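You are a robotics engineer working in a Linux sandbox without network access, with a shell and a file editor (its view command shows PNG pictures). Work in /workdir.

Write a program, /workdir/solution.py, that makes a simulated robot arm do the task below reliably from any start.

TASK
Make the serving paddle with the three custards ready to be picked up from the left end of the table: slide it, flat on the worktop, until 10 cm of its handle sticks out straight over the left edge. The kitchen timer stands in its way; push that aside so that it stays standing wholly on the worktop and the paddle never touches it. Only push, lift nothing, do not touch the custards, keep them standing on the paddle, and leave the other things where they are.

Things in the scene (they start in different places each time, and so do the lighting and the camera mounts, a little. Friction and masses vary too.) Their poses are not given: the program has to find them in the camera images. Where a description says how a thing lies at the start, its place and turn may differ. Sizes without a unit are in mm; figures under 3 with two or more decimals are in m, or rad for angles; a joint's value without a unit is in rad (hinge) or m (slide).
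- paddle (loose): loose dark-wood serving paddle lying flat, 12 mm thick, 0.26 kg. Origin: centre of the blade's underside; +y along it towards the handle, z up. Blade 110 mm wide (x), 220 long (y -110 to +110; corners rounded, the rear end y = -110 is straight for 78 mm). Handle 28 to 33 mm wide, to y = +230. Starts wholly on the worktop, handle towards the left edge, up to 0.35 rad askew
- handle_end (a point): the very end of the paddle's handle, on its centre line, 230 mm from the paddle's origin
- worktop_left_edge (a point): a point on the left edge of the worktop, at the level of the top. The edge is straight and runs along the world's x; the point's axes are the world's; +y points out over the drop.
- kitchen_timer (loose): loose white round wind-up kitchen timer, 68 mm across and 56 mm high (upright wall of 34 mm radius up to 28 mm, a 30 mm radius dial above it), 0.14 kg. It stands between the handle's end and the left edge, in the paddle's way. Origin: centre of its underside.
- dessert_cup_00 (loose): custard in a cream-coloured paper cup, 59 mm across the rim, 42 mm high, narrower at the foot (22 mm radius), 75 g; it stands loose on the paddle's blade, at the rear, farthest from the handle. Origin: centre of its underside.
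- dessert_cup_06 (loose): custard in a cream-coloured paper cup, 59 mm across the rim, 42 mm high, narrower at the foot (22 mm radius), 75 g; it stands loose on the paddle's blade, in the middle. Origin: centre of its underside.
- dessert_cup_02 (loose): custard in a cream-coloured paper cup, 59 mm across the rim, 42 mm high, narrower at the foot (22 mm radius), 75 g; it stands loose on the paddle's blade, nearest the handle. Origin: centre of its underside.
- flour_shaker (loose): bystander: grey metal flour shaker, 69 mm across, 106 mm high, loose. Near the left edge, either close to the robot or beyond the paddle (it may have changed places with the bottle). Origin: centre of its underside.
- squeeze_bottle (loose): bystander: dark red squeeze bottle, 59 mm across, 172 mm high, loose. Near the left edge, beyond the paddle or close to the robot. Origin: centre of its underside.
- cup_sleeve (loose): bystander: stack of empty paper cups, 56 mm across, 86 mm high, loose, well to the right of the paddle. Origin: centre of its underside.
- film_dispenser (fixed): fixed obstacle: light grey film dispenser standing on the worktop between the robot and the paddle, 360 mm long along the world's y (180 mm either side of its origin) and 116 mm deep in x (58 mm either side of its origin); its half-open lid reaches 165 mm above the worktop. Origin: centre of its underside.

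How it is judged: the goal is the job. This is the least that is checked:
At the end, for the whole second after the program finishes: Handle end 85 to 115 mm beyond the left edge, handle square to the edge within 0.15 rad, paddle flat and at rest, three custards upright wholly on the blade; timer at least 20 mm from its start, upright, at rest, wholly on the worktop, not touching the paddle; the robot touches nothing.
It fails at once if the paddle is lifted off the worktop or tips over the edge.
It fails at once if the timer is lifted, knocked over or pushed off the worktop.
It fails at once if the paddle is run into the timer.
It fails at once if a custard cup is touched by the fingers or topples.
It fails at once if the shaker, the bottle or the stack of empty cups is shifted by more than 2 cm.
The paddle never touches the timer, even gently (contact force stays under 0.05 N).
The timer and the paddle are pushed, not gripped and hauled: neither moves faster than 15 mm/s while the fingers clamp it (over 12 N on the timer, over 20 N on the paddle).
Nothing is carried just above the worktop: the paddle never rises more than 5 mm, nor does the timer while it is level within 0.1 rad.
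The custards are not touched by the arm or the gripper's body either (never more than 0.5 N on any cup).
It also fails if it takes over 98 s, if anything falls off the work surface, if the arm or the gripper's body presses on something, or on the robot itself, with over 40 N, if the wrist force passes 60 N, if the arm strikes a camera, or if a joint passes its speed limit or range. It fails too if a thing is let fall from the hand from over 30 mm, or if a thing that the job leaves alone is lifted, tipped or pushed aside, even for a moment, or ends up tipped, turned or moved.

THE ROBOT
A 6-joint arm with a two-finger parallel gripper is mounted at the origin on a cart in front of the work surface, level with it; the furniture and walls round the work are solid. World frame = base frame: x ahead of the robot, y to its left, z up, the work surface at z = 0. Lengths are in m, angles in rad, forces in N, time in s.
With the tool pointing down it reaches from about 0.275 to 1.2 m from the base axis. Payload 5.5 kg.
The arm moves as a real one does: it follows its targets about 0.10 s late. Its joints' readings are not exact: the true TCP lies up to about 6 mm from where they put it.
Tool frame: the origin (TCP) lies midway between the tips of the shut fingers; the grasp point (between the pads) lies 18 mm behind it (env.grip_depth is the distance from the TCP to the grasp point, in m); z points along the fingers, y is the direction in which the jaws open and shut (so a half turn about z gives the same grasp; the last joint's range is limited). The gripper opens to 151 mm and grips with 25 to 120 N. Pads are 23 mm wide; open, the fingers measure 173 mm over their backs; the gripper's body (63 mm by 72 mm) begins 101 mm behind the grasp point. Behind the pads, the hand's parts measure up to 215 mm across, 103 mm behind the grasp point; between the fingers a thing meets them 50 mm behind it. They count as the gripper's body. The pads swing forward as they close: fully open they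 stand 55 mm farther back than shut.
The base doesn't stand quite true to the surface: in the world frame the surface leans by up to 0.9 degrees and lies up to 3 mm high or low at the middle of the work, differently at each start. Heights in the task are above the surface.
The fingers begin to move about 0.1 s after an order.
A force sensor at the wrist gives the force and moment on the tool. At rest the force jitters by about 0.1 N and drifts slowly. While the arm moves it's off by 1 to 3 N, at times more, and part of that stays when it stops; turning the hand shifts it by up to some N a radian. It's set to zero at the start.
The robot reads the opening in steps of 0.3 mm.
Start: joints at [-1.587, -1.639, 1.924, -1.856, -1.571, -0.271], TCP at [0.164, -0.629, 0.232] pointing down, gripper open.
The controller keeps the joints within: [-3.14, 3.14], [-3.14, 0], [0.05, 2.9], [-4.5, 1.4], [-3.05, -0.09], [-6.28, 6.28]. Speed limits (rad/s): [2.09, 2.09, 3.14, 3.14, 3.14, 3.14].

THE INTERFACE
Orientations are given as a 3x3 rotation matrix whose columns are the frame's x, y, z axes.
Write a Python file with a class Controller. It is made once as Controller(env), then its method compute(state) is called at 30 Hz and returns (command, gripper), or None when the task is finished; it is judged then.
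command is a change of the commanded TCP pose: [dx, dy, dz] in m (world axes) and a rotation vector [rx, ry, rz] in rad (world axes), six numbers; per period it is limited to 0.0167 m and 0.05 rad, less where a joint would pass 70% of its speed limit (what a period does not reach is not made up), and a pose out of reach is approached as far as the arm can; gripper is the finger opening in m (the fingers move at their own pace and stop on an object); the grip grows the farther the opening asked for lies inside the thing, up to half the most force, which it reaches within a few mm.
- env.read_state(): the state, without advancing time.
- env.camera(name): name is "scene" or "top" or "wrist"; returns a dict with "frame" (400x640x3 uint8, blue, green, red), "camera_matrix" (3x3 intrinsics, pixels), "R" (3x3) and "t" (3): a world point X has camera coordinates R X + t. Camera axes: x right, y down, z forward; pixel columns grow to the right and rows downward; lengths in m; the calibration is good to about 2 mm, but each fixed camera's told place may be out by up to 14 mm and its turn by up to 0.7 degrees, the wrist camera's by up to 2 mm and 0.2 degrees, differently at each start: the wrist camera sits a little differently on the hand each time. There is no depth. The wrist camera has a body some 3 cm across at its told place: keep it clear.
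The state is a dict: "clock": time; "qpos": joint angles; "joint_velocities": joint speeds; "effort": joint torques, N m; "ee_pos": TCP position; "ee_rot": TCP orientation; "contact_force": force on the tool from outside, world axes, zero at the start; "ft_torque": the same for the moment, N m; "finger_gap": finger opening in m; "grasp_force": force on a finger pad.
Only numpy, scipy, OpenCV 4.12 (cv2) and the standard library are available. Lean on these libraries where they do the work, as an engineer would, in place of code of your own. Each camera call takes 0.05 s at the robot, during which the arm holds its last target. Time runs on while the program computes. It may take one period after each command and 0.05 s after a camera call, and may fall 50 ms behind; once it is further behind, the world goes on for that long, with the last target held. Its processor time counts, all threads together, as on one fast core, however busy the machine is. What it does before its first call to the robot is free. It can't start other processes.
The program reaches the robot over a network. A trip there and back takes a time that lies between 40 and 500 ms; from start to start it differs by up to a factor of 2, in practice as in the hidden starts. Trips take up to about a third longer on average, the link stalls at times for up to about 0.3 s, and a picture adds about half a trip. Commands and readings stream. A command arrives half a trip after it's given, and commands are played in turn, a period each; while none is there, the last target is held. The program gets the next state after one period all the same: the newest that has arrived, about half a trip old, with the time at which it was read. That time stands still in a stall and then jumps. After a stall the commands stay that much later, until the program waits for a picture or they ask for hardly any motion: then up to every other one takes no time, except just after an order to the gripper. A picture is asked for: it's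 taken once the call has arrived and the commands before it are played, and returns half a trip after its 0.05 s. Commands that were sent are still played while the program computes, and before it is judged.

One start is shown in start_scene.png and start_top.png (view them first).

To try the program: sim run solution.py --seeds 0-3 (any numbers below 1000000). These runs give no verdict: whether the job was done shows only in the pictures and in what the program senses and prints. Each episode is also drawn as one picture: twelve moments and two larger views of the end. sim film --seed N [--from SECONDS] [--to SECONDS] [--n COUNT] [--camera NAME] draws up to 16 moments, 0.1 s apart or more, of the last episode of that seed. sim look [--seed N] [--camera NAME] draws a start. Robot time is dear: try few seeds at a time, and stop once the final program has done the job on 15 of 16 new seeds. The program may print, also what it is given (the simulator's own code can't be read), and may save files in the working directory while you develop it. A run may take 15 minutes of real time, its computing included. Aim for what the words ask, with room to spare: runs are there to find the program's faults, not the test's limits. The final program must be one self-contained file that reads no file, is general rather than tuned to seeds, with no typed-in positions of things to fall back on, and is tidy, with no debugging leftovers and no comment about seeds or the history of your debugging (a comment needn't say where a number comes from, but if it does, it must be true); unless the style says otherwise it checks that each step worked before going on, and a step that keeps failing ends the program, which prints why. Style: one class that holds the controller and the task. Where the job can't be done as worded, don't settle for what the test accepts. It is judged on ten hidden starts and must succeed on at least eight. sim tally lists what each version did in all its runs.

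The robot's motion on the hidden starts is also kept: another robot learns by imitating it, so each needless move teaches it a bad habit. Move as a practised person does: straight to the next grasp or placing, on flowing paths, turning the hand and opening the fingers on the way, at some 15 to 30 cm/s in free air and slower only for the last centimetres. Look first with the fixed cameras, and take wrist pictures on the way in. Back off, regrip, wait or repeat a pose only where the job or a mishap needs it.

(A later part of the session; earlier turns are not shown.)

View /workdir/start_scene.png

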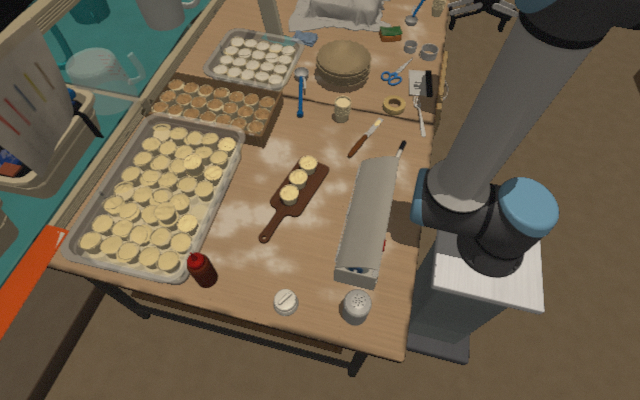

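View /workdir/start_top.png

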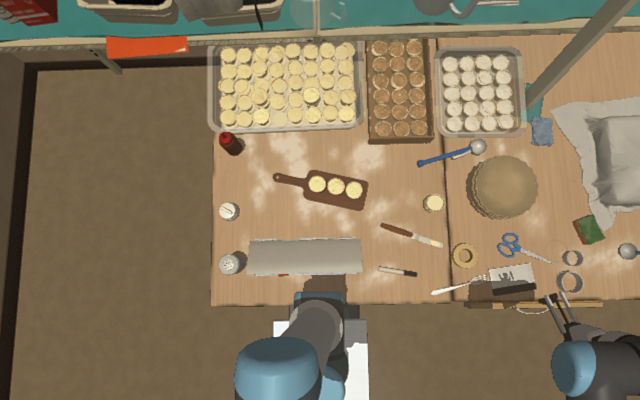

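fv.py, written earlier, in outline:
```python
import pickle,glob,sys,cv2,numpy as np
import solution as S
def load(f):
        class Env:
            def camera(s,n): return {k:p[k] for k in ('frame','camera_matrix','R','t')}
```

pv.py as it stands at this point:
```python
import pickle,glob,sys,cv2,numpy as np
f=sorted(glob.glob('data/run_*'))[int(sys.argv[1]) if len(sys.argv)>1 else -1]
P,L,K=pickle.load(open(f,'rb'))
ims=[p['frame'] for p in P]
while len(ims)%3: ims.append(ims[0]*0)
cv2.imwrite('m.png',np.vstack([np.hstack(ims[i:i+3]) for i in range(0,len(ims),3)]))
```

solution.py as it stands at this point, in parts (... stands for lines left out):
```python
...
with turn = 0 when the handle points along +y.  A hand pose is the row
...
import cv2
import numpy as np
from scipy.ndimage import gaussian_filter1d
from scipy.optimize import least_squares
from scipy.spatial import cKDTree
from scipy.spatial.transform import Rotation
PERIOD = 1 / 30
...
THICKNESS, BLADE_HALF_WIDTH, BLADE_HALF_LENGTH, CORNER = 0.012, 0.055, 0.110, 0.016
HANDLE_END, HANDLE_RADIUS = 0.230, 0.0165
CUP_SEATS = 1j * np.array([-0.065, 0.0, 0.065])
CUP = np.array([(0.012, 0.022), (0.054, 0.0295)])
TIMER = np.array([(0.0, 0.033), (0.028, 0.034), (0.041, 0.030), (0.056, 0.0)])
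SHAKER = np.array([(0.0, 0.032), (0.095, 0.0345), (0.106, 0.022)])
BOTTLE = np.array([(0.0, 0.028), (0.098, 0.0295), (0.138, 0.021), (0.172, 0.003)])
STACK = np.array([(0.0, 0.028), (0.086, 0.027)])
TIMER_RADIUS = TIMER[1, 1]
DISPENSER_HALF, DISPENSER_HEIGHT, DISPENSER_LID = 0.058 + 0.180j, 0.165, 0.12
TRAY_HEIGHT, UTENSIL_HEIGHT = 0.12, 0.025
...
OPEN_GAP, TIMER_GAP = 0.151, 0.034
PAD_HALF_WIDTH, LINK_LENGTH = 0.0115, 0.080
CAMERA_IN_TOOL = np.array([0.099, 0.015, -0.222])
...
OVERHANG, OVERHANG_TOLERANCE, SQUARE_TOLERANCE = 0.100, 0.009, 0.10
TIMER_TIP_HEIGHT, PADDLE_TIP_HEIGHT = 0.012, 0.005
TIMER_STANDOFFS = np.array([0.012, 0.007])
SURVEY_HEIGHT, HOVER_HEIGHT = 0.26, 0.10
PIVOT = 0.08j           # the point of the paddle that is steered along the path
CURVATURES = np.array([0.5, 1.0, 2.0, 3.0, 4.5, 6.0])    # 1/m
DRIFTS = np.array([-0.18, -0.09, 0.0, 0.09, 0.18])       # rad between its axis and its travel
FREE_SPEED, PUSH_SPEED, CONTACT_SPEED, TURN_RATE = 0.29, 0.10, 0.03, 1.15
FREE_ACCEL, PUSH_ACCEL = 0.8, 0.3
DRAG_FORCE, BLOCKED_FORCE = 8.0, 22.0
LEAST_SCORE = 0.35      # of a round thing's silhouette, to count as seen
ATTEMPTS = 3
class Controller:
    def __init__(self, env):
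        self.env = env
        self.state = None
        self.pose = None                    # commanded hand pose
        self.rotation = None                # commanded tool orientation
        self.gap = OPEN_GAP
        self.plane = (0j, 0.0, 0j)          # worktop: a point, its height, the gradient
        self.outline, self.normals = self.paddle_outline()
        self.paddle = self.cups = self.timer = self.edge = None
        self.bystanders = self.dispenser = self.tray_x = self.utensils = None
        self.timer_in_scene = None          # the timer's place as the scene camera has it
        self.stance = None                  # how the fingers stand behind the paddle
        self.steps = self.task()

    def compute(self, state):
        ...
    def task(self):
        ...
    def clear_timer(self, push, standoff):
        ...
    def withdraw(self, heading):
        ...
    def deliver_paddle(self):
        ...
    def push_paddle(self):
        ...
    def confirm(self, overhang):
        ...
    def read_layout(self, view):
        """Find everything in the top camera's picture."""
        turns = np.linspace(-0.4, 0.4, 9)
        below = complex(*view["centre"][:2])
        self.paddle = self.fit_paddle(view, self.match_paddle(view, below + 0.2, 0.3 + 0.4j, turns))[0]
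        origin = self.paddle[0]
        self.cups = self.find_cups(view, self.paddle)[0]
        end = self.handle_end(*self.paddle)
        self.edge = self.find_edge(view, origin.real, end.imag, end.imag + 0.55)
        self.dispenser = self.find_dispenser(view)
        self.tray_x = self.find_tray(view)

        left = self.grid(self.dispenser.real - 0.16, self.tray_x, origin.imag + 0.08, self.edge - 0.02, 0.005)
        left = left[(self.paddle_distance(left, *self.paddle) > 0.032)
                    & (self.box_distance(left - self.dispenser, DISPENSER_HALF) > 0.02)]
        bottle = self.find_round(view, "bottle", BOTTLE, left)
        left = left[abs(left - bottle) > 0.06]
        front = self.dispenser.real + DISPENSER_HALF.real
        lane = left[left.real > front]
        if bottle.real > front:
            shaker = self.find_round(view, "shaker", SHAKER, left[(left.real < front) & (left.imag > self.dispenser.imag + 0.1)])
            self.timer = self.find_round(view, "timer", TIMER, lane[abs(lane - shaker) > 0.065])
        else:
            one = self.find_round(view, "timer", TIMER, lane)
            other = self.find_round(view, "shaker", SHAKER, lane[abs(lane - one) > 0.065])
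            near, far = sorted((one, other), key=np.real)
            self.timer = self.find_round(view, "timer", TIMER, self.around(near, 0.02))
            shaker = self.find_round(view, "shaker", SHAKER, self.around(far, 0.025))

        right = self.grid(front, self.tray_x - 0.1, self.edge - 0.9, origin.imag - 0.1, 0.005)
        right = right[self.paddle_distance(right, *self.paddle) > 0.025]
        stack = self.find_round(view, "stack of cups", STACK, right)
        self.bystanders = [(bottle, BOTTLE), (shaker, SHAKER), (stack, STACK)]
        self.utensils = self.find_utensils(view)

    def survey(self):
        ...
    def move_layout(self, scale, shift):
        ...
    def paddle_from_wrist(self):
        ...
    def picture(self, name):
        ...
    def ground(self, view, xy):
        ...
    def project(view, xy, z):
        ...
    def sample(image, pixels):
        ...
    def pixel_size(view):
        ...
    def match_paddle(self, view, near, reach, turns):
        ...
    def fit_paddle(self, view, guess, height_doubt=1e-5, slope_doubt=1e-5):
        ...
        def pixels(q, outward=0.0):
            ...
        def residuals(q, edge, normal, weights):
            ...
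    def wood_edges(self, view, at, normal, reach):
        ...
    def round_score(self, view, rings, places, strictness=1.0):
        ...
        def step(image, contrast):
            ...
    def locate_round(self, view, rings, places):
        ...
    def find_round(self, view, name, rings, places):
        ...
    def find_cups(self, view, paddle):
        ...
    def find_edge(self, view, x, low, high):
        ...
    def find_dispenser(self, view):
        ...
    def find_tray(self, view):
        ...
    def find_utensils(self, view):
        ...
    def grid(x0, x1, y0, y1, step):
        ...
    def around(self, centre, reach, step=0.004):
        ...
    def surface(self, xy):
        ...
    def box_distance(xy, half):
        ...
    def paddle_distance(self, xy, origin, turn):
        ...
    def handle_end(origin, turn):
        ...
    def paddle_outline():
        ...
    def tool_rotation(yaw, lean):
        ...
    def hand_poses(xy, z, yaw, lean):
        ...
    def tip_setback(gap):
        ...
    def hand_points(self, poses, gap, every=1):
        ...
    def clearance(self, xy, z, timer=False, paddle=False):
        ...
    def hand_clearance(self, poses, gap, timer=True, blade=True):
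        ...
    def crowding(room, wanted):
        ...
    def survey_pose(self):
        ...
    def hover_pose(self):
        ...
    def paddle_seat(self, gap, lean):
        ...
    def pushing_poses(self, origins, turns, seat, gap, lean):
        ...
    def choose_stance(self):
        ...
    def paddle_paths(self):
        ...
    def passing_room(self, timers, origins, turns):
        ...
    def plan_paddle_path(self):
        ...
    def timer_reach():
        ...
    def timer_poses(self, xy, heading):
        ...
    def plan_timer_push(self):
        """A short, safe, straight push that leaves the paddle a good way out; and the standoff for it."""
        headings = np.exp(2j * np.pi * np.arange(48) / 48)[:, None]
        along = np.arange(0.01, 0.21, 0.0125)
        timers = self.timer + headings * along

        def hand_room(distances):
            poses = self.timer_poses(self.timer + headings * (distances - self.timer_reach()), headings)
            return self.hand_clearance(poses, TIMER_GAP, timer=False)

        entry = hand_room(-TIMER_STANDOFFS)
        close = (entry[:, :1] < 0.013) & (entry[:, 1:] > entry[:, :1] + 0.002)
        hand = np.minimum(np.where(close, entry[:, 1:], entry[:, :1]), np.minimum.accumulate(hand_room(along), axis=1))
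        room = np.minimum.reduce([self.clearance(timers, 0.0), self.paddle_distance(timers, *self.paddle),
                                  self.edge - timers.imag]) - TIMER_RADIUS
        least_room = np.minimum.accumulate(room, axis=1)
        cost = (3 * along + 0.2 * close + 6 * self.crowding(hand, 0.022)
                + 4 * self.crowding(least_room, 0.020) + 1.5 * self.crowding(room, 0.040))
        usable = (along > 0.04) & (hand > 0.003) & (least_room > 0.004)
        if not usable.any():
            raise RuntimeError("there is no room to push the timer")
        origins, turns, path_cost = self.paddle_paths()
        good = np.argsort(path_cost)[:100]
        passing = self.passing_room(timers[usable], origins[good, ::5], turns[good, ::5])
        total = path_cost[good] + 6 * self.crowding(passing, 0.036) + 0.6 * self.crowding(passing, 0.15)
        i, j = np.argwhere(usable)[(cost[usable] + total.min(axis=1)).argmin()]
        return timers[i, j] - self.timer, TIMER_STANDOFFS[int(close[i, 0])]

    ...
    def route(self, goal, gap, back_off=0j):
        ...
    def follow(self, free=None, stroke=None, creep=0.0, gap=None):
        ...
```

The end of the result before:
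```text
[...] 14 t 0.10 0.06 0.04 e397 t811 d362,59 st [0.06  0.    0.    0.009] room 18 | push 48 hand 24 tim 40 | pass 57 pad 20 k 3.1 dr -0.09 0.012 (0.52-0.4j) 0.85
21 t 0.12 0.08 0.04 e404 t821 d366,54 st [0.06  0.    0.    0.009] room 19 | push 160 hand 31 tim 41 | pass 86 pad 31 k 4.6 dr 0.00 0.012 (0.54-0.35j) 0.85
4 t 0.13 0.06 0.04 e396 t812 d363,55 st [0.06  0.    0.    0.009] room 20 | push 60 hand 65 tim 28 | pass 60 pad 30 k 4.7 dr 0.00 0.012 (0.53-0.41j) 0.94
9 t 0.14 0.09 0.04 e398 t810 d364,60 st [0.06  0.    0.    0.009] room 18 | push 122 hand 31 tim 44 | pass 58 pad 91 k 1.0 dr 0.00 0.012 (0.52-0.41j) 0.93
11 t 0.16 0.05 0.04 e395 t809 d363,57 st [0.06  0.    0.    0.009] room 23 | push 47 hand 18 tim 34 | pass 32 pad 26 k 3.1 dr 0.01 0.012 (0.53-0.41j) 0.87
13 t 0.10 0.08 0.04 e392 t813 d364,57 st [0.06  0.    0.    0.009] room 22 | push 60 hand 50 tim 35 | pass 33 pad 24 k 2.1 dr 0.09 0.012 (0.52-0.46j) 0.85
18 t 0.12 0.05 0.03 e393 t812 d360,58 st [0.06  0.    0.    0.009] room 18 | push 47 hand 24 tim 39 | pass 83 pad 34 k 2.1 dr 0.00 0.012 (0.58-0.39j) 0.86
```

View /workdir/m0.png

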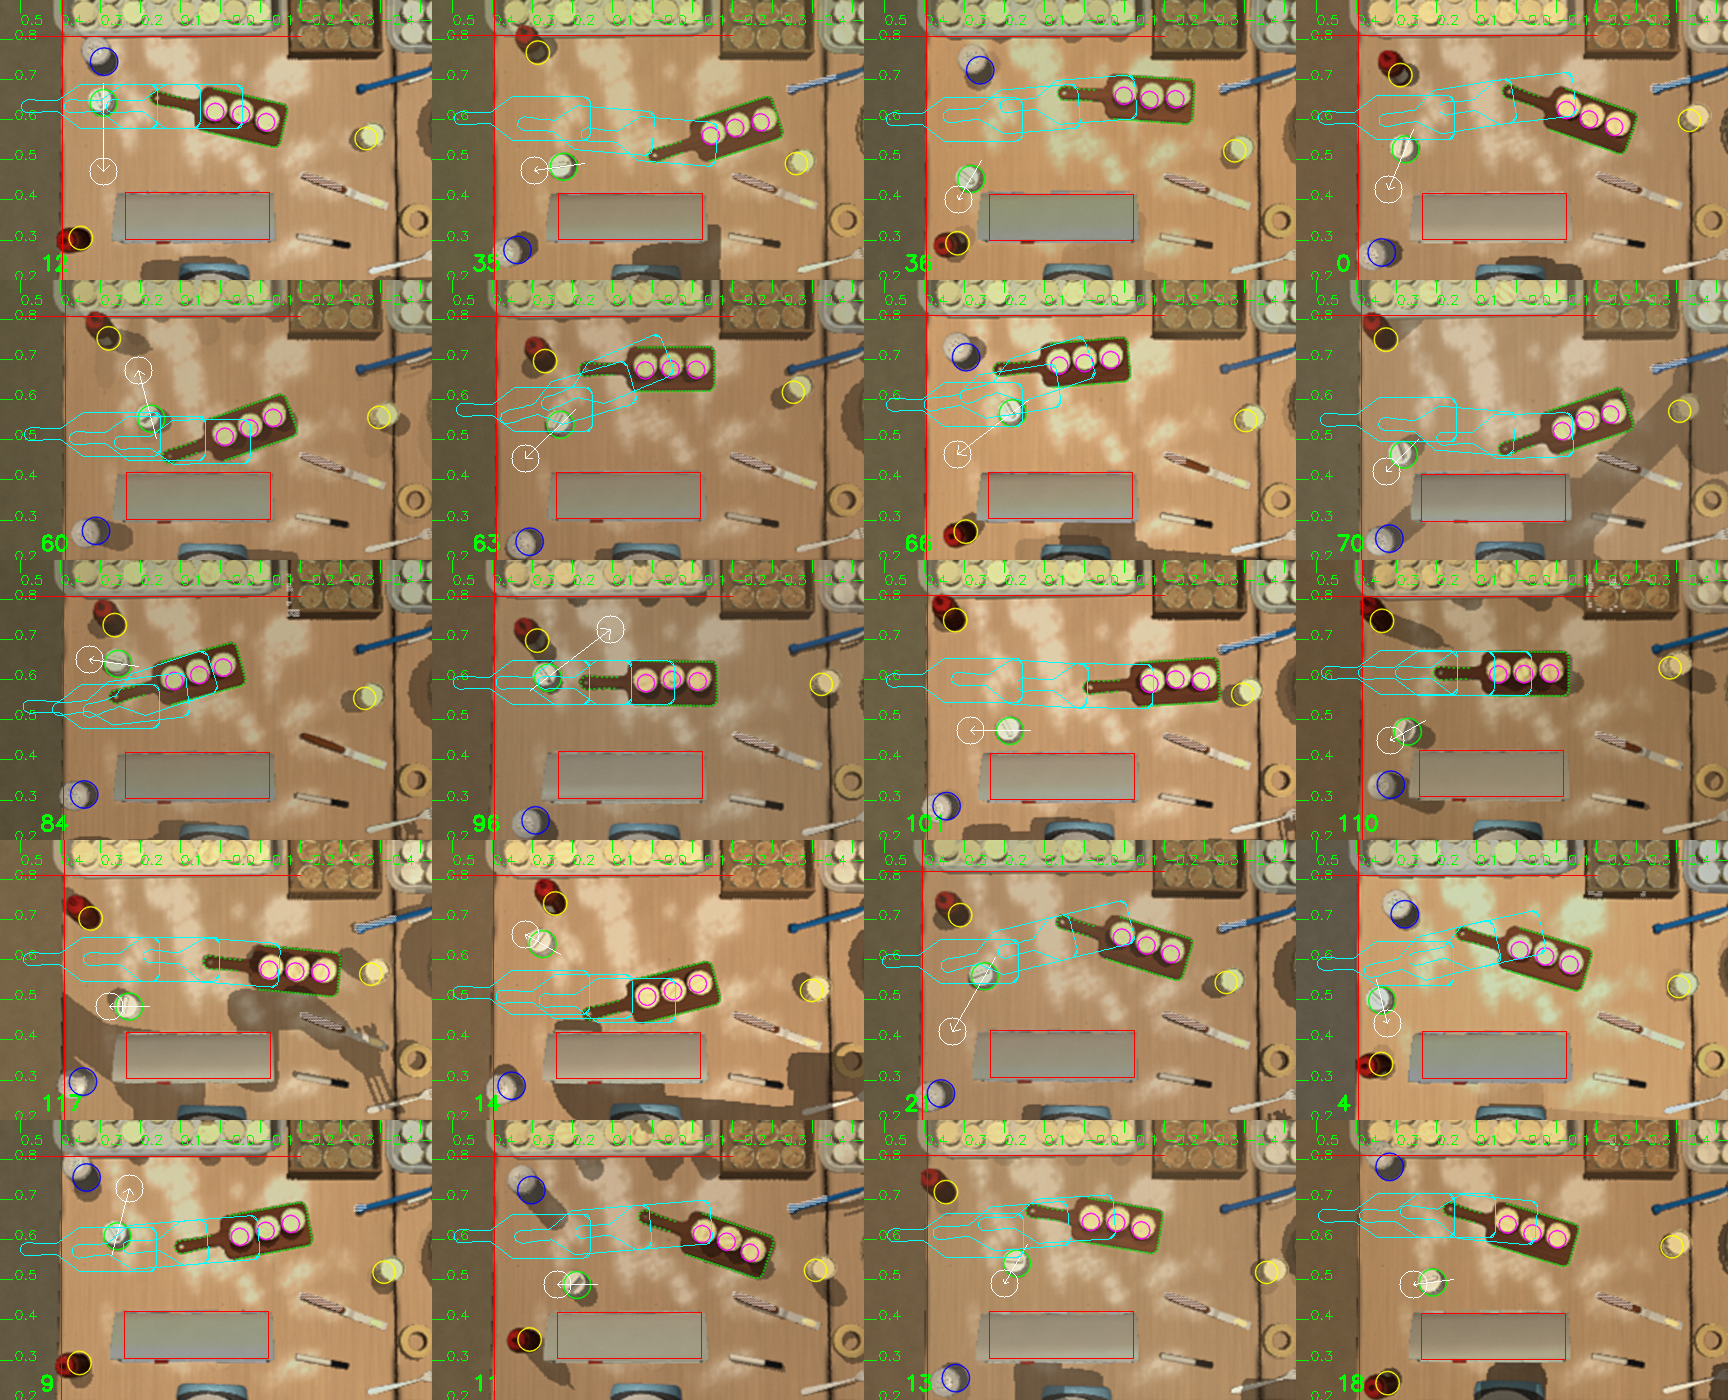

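```bash
cd /workdir; sed -i 's/0.6 \* self.crowding(passing, 0.15)/0.3 * self.crowding(passing, 0.15)/' solution.py; python3 mkdev.py
cat > chk.py <<'E'
# start/end comparison from the logged scene pictures
import pickle,glob,sys,cv2,numpy as np
import solution as S
n=int(sys.argv[1]);rows=[]
for f in sorted(glob.glob('data/run_*'))[-n:]:
    P,L,K=pickle.load(open(f,'rb'))
    sc=[p for p in P if p['name']=='scene']
    class Env:
        def camera(s,n): return {k:s.p[k] for k in ('frame','camera_matrix','R','t')}
    e=Env();c=S.Controller(e);V=[]
    for p in (sc[0],sc[-1]): e.p=p;V.append(c.picture('scene'))
    out=[]
    for (pos,r),R in zip(K['bystanders'],(S.BOTTLE,S.SHAKER,S.STACK)):
        a,s0=c.locate_round(V[0],R,c.around(pos,0.04));b,s1=c.locate_round(V[1],R,c.around(a,0.012))
        out.append('%.1f(%.2f)'%(abs(a-b)*1e3,s1))
    pd=[p['paddle'] for p in P if p['name']=='wrist'];cu=[]
    for v,g in zip(V,(pd[0],pd[-1])):
        q=c.fit_paddle(v,c.match_paddle(v,g[0],0.06+0.06j,[g[1]]))[0];cu.append(c.find_cups(v,q))
    F=np.array([l[0]['contact_force'] for l in L])
    print('moved mm',out,'cups shift',np.round(abs(cu[0][0]-cu[1][0])*1e3,1),np.round(cu[1][1],2),'Fz %.1f..%.1f Fxy %.1f'%(F[:,2].min(),F[:,2].max(),np.hypot(F[:,0],F[:,1]).max()))
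    w=[p for p in P if p['name']=='wrist']
    rows.append(np.hstack([sc[0]['frame'][60:400,130:450],sc[-1]['frame'][60:400,130:450]]+[cv2.resize(p['frame'],(544,340)) for p in (w[1],w[-1])]))
cv2.imwrite('m.png',np.vstack(rows))
E
sim run run.py --seeds 3,12,66; python3 chk.py 3
```

View /workdir/m.png

```text
seed 3: ran (19.42 s, 0.23 s of it while the program computed)
  peaks (forces smoothed over 0.04 s; joint_speed as a share of its limit): {'wrist_N': 5.02, 'joint_speed': 0.46}
  printed:
      t=3.9 wrist o=(0.6152,-0.2270) turn 0.070 | vs guess (-0.9,0.4) 0.010 | h 1.5 (pred 0.0) slope (0.0088,0.0160) | held (-8.7,329.2) twist -1.640
      stance [0.046+0.j    0.3  +0.j    0.   -0.124j 0.005+0.j   ] push (-0.044+0.018j) 0.012 timer (0.545+0.212j) edge 0.3757
    Timer pushed 43 mm; the paddle will pass it by 34 mm.
      timer miss (4.2-1.3j)
      t=9.4 wrist o=(0.6086,-0.2281) turn 0.069 | vs guess (-6.7,-1.1) -0.001 | h 0.3 (pred 1.5) slope (0.0066,0.0134) | held (6.8,-128.5) twist 0.001
      t=13.7 wrist o=(0.6048,0.0014) turn -0.076 | vs guess (1.0,0.9) 0.004 | h 0.7 (pred 3.2) slope (0.0074,0.0073) | held (-1.4,-125.1) twist -0.004
      t=17.6 wrist o=(0.6210,0.2452) turn -0.002 | vs guess (-0.7,0.7) -0.002 | h 2.5 (pred 2.7) slope (0.0097,0.0066) | held (1.0,-129.8) twist 0.002
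    Handle 101 mm over the edge (scene camera: 93 mm), -0.002 rad from square.
    Done.
seed 12: ran (19.14 s, 0.14 s of it while the program computed)
  peaks (forces smoothed over 0.04 s; joint_speed as a share of its limit): {'wrist_N': 3.89, 'joint_speed': 0.42}
  printed:
      t=4.0 wrist o=(0.6225,-0.0661) turn -0.213 | vs guess (2.3,2.1) 0.020 | h 6.7 (pred 0.0) slope (0.0061,0.0027) | held (-39.6,182.5) twist -1.358
      stance [0.06 +0.j    0.   +0.j    0.   -0.122j 0.009+0.j   ] push (-0.135+0j) 0.007 timer (0.654+0.276j) edge 0.3784
    Timer pushed 134 mm; the paddle will pass it by 30 mm.
      timer miss (1+1.5j)
      t=10.4 wrist o=(0.6176,-0.0652) turn -0.214 | vs guess (-4.9,1.0) -0.001 | h 6.1 (pred 6.8) slope (0.0061,0.0004) | held (5.1,-130.4) twist 0.001
      t=14.2 wrist o=(0.6508,0.0882) turn 0.077 | vs guess (0.6,2.3) -0.001 | h 6.2 (pred 6.5) slope (0.0069,-0.0066) | held (-0.6,-123.7) twist 0.001
      t=17.4 wrist o=(0.6363,0.2497) turn -0.000 | vs guess (-0.7,0.3) -0.000 | h 4.9 (pred 5.0) slope (0.0077,-0.0070) | held (0.7,-130.8) twist 0.000
    Handle 100 mm over the edge (scene camera: 96 mm), -0.000 rad from square.
    Done.
seed 66: ran (19.85 s, 0.12 s of it while the program computed)
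  peaks (forces smoothed over 0.04 s; joint_speed as a share of its limit): {'wrist_N': 3.24, 'joint_speed': 0.47}
  printed:
      t=4.0 wrist o=(0.7080,-0.0146) turn 0.102 | vs guess (1.8,-0.3) 0.009 | h 1.1 (pred 0.0) slope (-0.0069,0.0050) | held (-57.6,130.9) twist -1.673
      stance [0.06 +0.j    0.   +0.j    0.   -0.122j 0.009+0.j   ] push (-0.104+0.104j) 0.012 timer (0.58+0.166j) edge 0.3837
    Timer pushed 146 mm; the paddle will pass it by 38 mm.
      timer miss (3.9+2.1j)
      t=10.8 wrist o=(0.7023,-0.0172) turn 0.099 | vs guess (-5.7,-2.6) -0.003 | h 0.3 (pred 1.1) slope (-0.0063,0.0092) | held (6.3,-128.4) twist 0.003
      t=14.6 wrist o=(0.6696,0.1171) turn 0.400 | vs guess (0.0,1.9) -0.000 | h 1.2 (pred 1.7) slope (-0.0050,0.0077) | held (-0.8,-123.3) twist 0.000
      t=18.0 wrist o=(0.5974,0.2515) turn -0.000 | vs guess (-0.5,0.3) -0.000 | h 3.3 (pred 2.7) slope (-0.0047,0.0110) | held (0.5,-130.8) twist 0.000
    Handle 100 mm over the edge (scene camera: 101 mm), -0.000 rad from square.
    Done.
seed 3 drawn, picture: /workdir/pics/film_9_3.png
seed 12 drawn, picture: /workdir/pics/film_9_12.png
seed 66 drawn, picture: /workdir/pics/film_9_66.png
3 run
moved mm ['0.0(0.90)', '0.0(0.80)', '13.0(0.27)'] cups shift [1.4 1.7 1.7] [0.74 0.77 0.97] Fz -1.8..1.8 Fxy 4.9
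moved mm ['0.5(0.95)', '1.1(0.87)', '11.4(0.15)'] cups shift [6.6 0.3 2.1] [0.77 0.86 0.99] Fz -2.1..2.7 Fxy 3.5
moved mm ['0.7(0.93)', '0.5(0.88)', '16.3(0.22)'] cups shift [0.7 2.6 3.4] [0.87 0.85 0.93] Fz -2.7..4.3 Fxy 5.0
```

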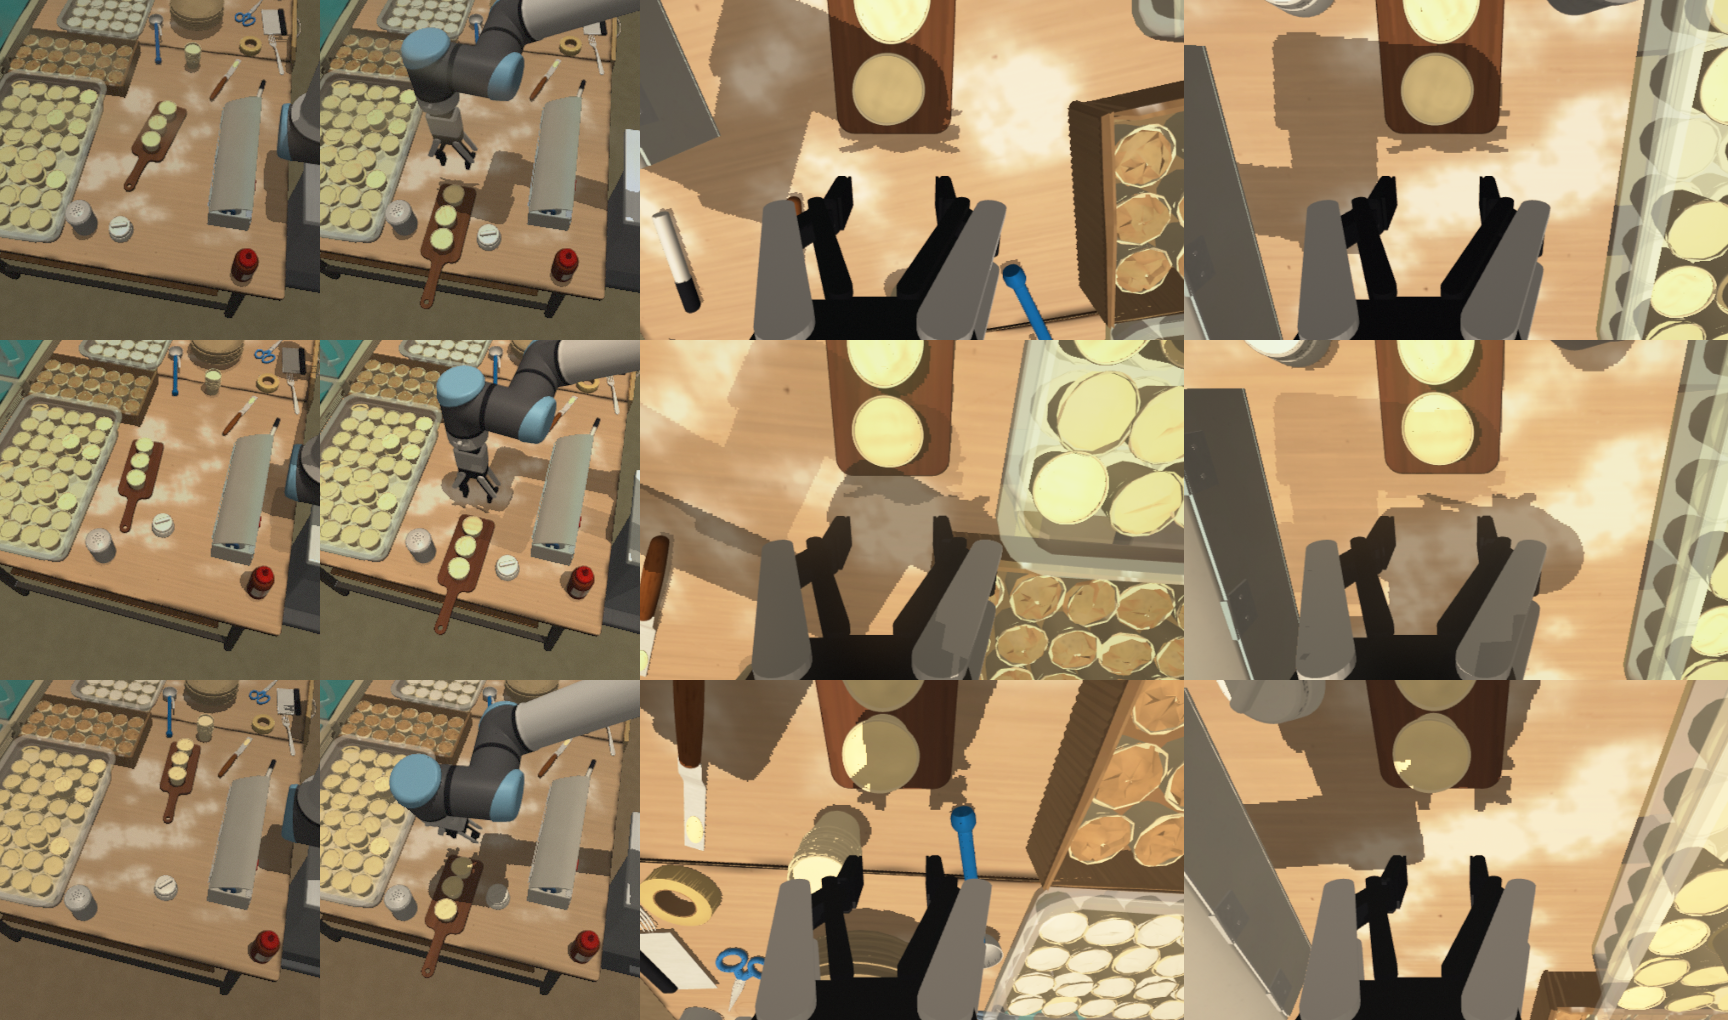

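```bash
cd /workdir; cat > he.py <<'E'
import glob,cv2,numpy as np,pickle
import solution as S
from fv import load
ims=[]
for f in sorted(glob.glob('data/run_*')):
    W=load(f)
    for c,v,p in (W[1],):
        g=c.gap;R=c.rotation;sb=c.tip_setback(g)
        im=cv2.resize(v['frame'][190:260,210:390],None,fx=5,fy=5,interpolation=cv2.INTER_CUBIC)
        im=(255*(im/255.)**0.5).astype(np.uint8)
        for s in (1,-1):
            for a,b in [((.0115,g/2,0),(.0115,g/2+.011,0)),((.0115,g/2,0),(.0115,g/2,.038)),((.0115,g/2,0),(-.0115,g/2,0)),((.0115,g/2+.011,0),(.0115,g/2+.011,.038))]:
                q=[]
                for t in (a,b):
                    X=c.pose[:3]+R@[t[0],s*t[1],-sb-t[2]];u=(c.project(v,complex(*X[:2]),X[2])-210-190j)*5+2+2j;q.append((int(u.real),int(u.imag)))
                cv2.line(im,q[0],q[1],(0,255,0))
        ims.append(im)
        print((R.T@(v['centre']-c.pose[:3])).round(4),(R.T@(W[0][1]['centre']*0)),(W[0][0].rotation.T@(W[0][1]['centre']-W[0][0].pose[:3])).round(4))
while len(ims)%2: ims.append(ims[0]*0)
cv2.imwrite('m.png',np.vstack([np.hstack(ims[i:i+2]) for i in range(0,len(ims),2)]))
P,L=pickle.load(open('data/dev1.pkl','rb'))
for k,g in (('w0a',None),('w0',None),('w1',None),('w2',None),('w3',None)):
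    p=P[k]
    class Env:
        def camera(s,n): return {k:p[k] for k in ('frame','camera_matrix','R','t')}
    c=S.Controller(Env());c.pose=np.r_[p['p'],0,0];c.rotation=p['Rc'];c.gap=0.035;c.plane=(0j,0.003,0j)
    v=c.picture('wrist')
    try: print(k,np.round(np.r_[*c.fit_paddle(v,(0.594-0.083j,0.33),0.01,0.01)],4))
    except Exception as e: print(k,e)
E
python3 he.py
```

View /workdir/m.png

```text
[ 0.0988  0.0155 -0.2224] [0. 0. 0.] [ 0.098   0.0171 -0.2224]
[ 0.0987  0.0153 -0.2233] [0. 0. 0.] [ 0.0983  0.0151 -0.2224]
[ 0.0988  0.0154 -0.2224] [0. 0. 0.] [ 0.098   0.017  -0.2223]
[ 0.0988  0.0154 -0.2224] [0. 0. 0.] [ 0.098   0.0168 -0.2223]
[ 0.0989  0.0154 -0.2224] [0. 0. 0.] [ 0.0983  0.0163 -0.2224]
w0a [ 0.5948-0.0822j  0.3284+0.j      0.6296-0.1871j  0.002 +0.j
 -0.0118-0.0007j]
w0 [ 0.5948-0.082j   0.3286+0.j      0.6296-0.1871j  0.0023+0.j
 -0.0093-0.0023j]
w1 [5.985e-01-0.0827j 3.321e-01+0.j     6.296e-01-0.1871j 1.200e-03+0.j
 2.000e-04-0.0003j]
w2 [ 0.5905-0.0849j  0.3284+0.j      0.6296-0.1871j  0.0021+0.j
 -0.0026+0.0004j]
w3 [ 0.59  -0.085j   0.3303+0.j      0.6296-0.1871j  0.0015+0.j
 -0.0021-0.0016j]
```

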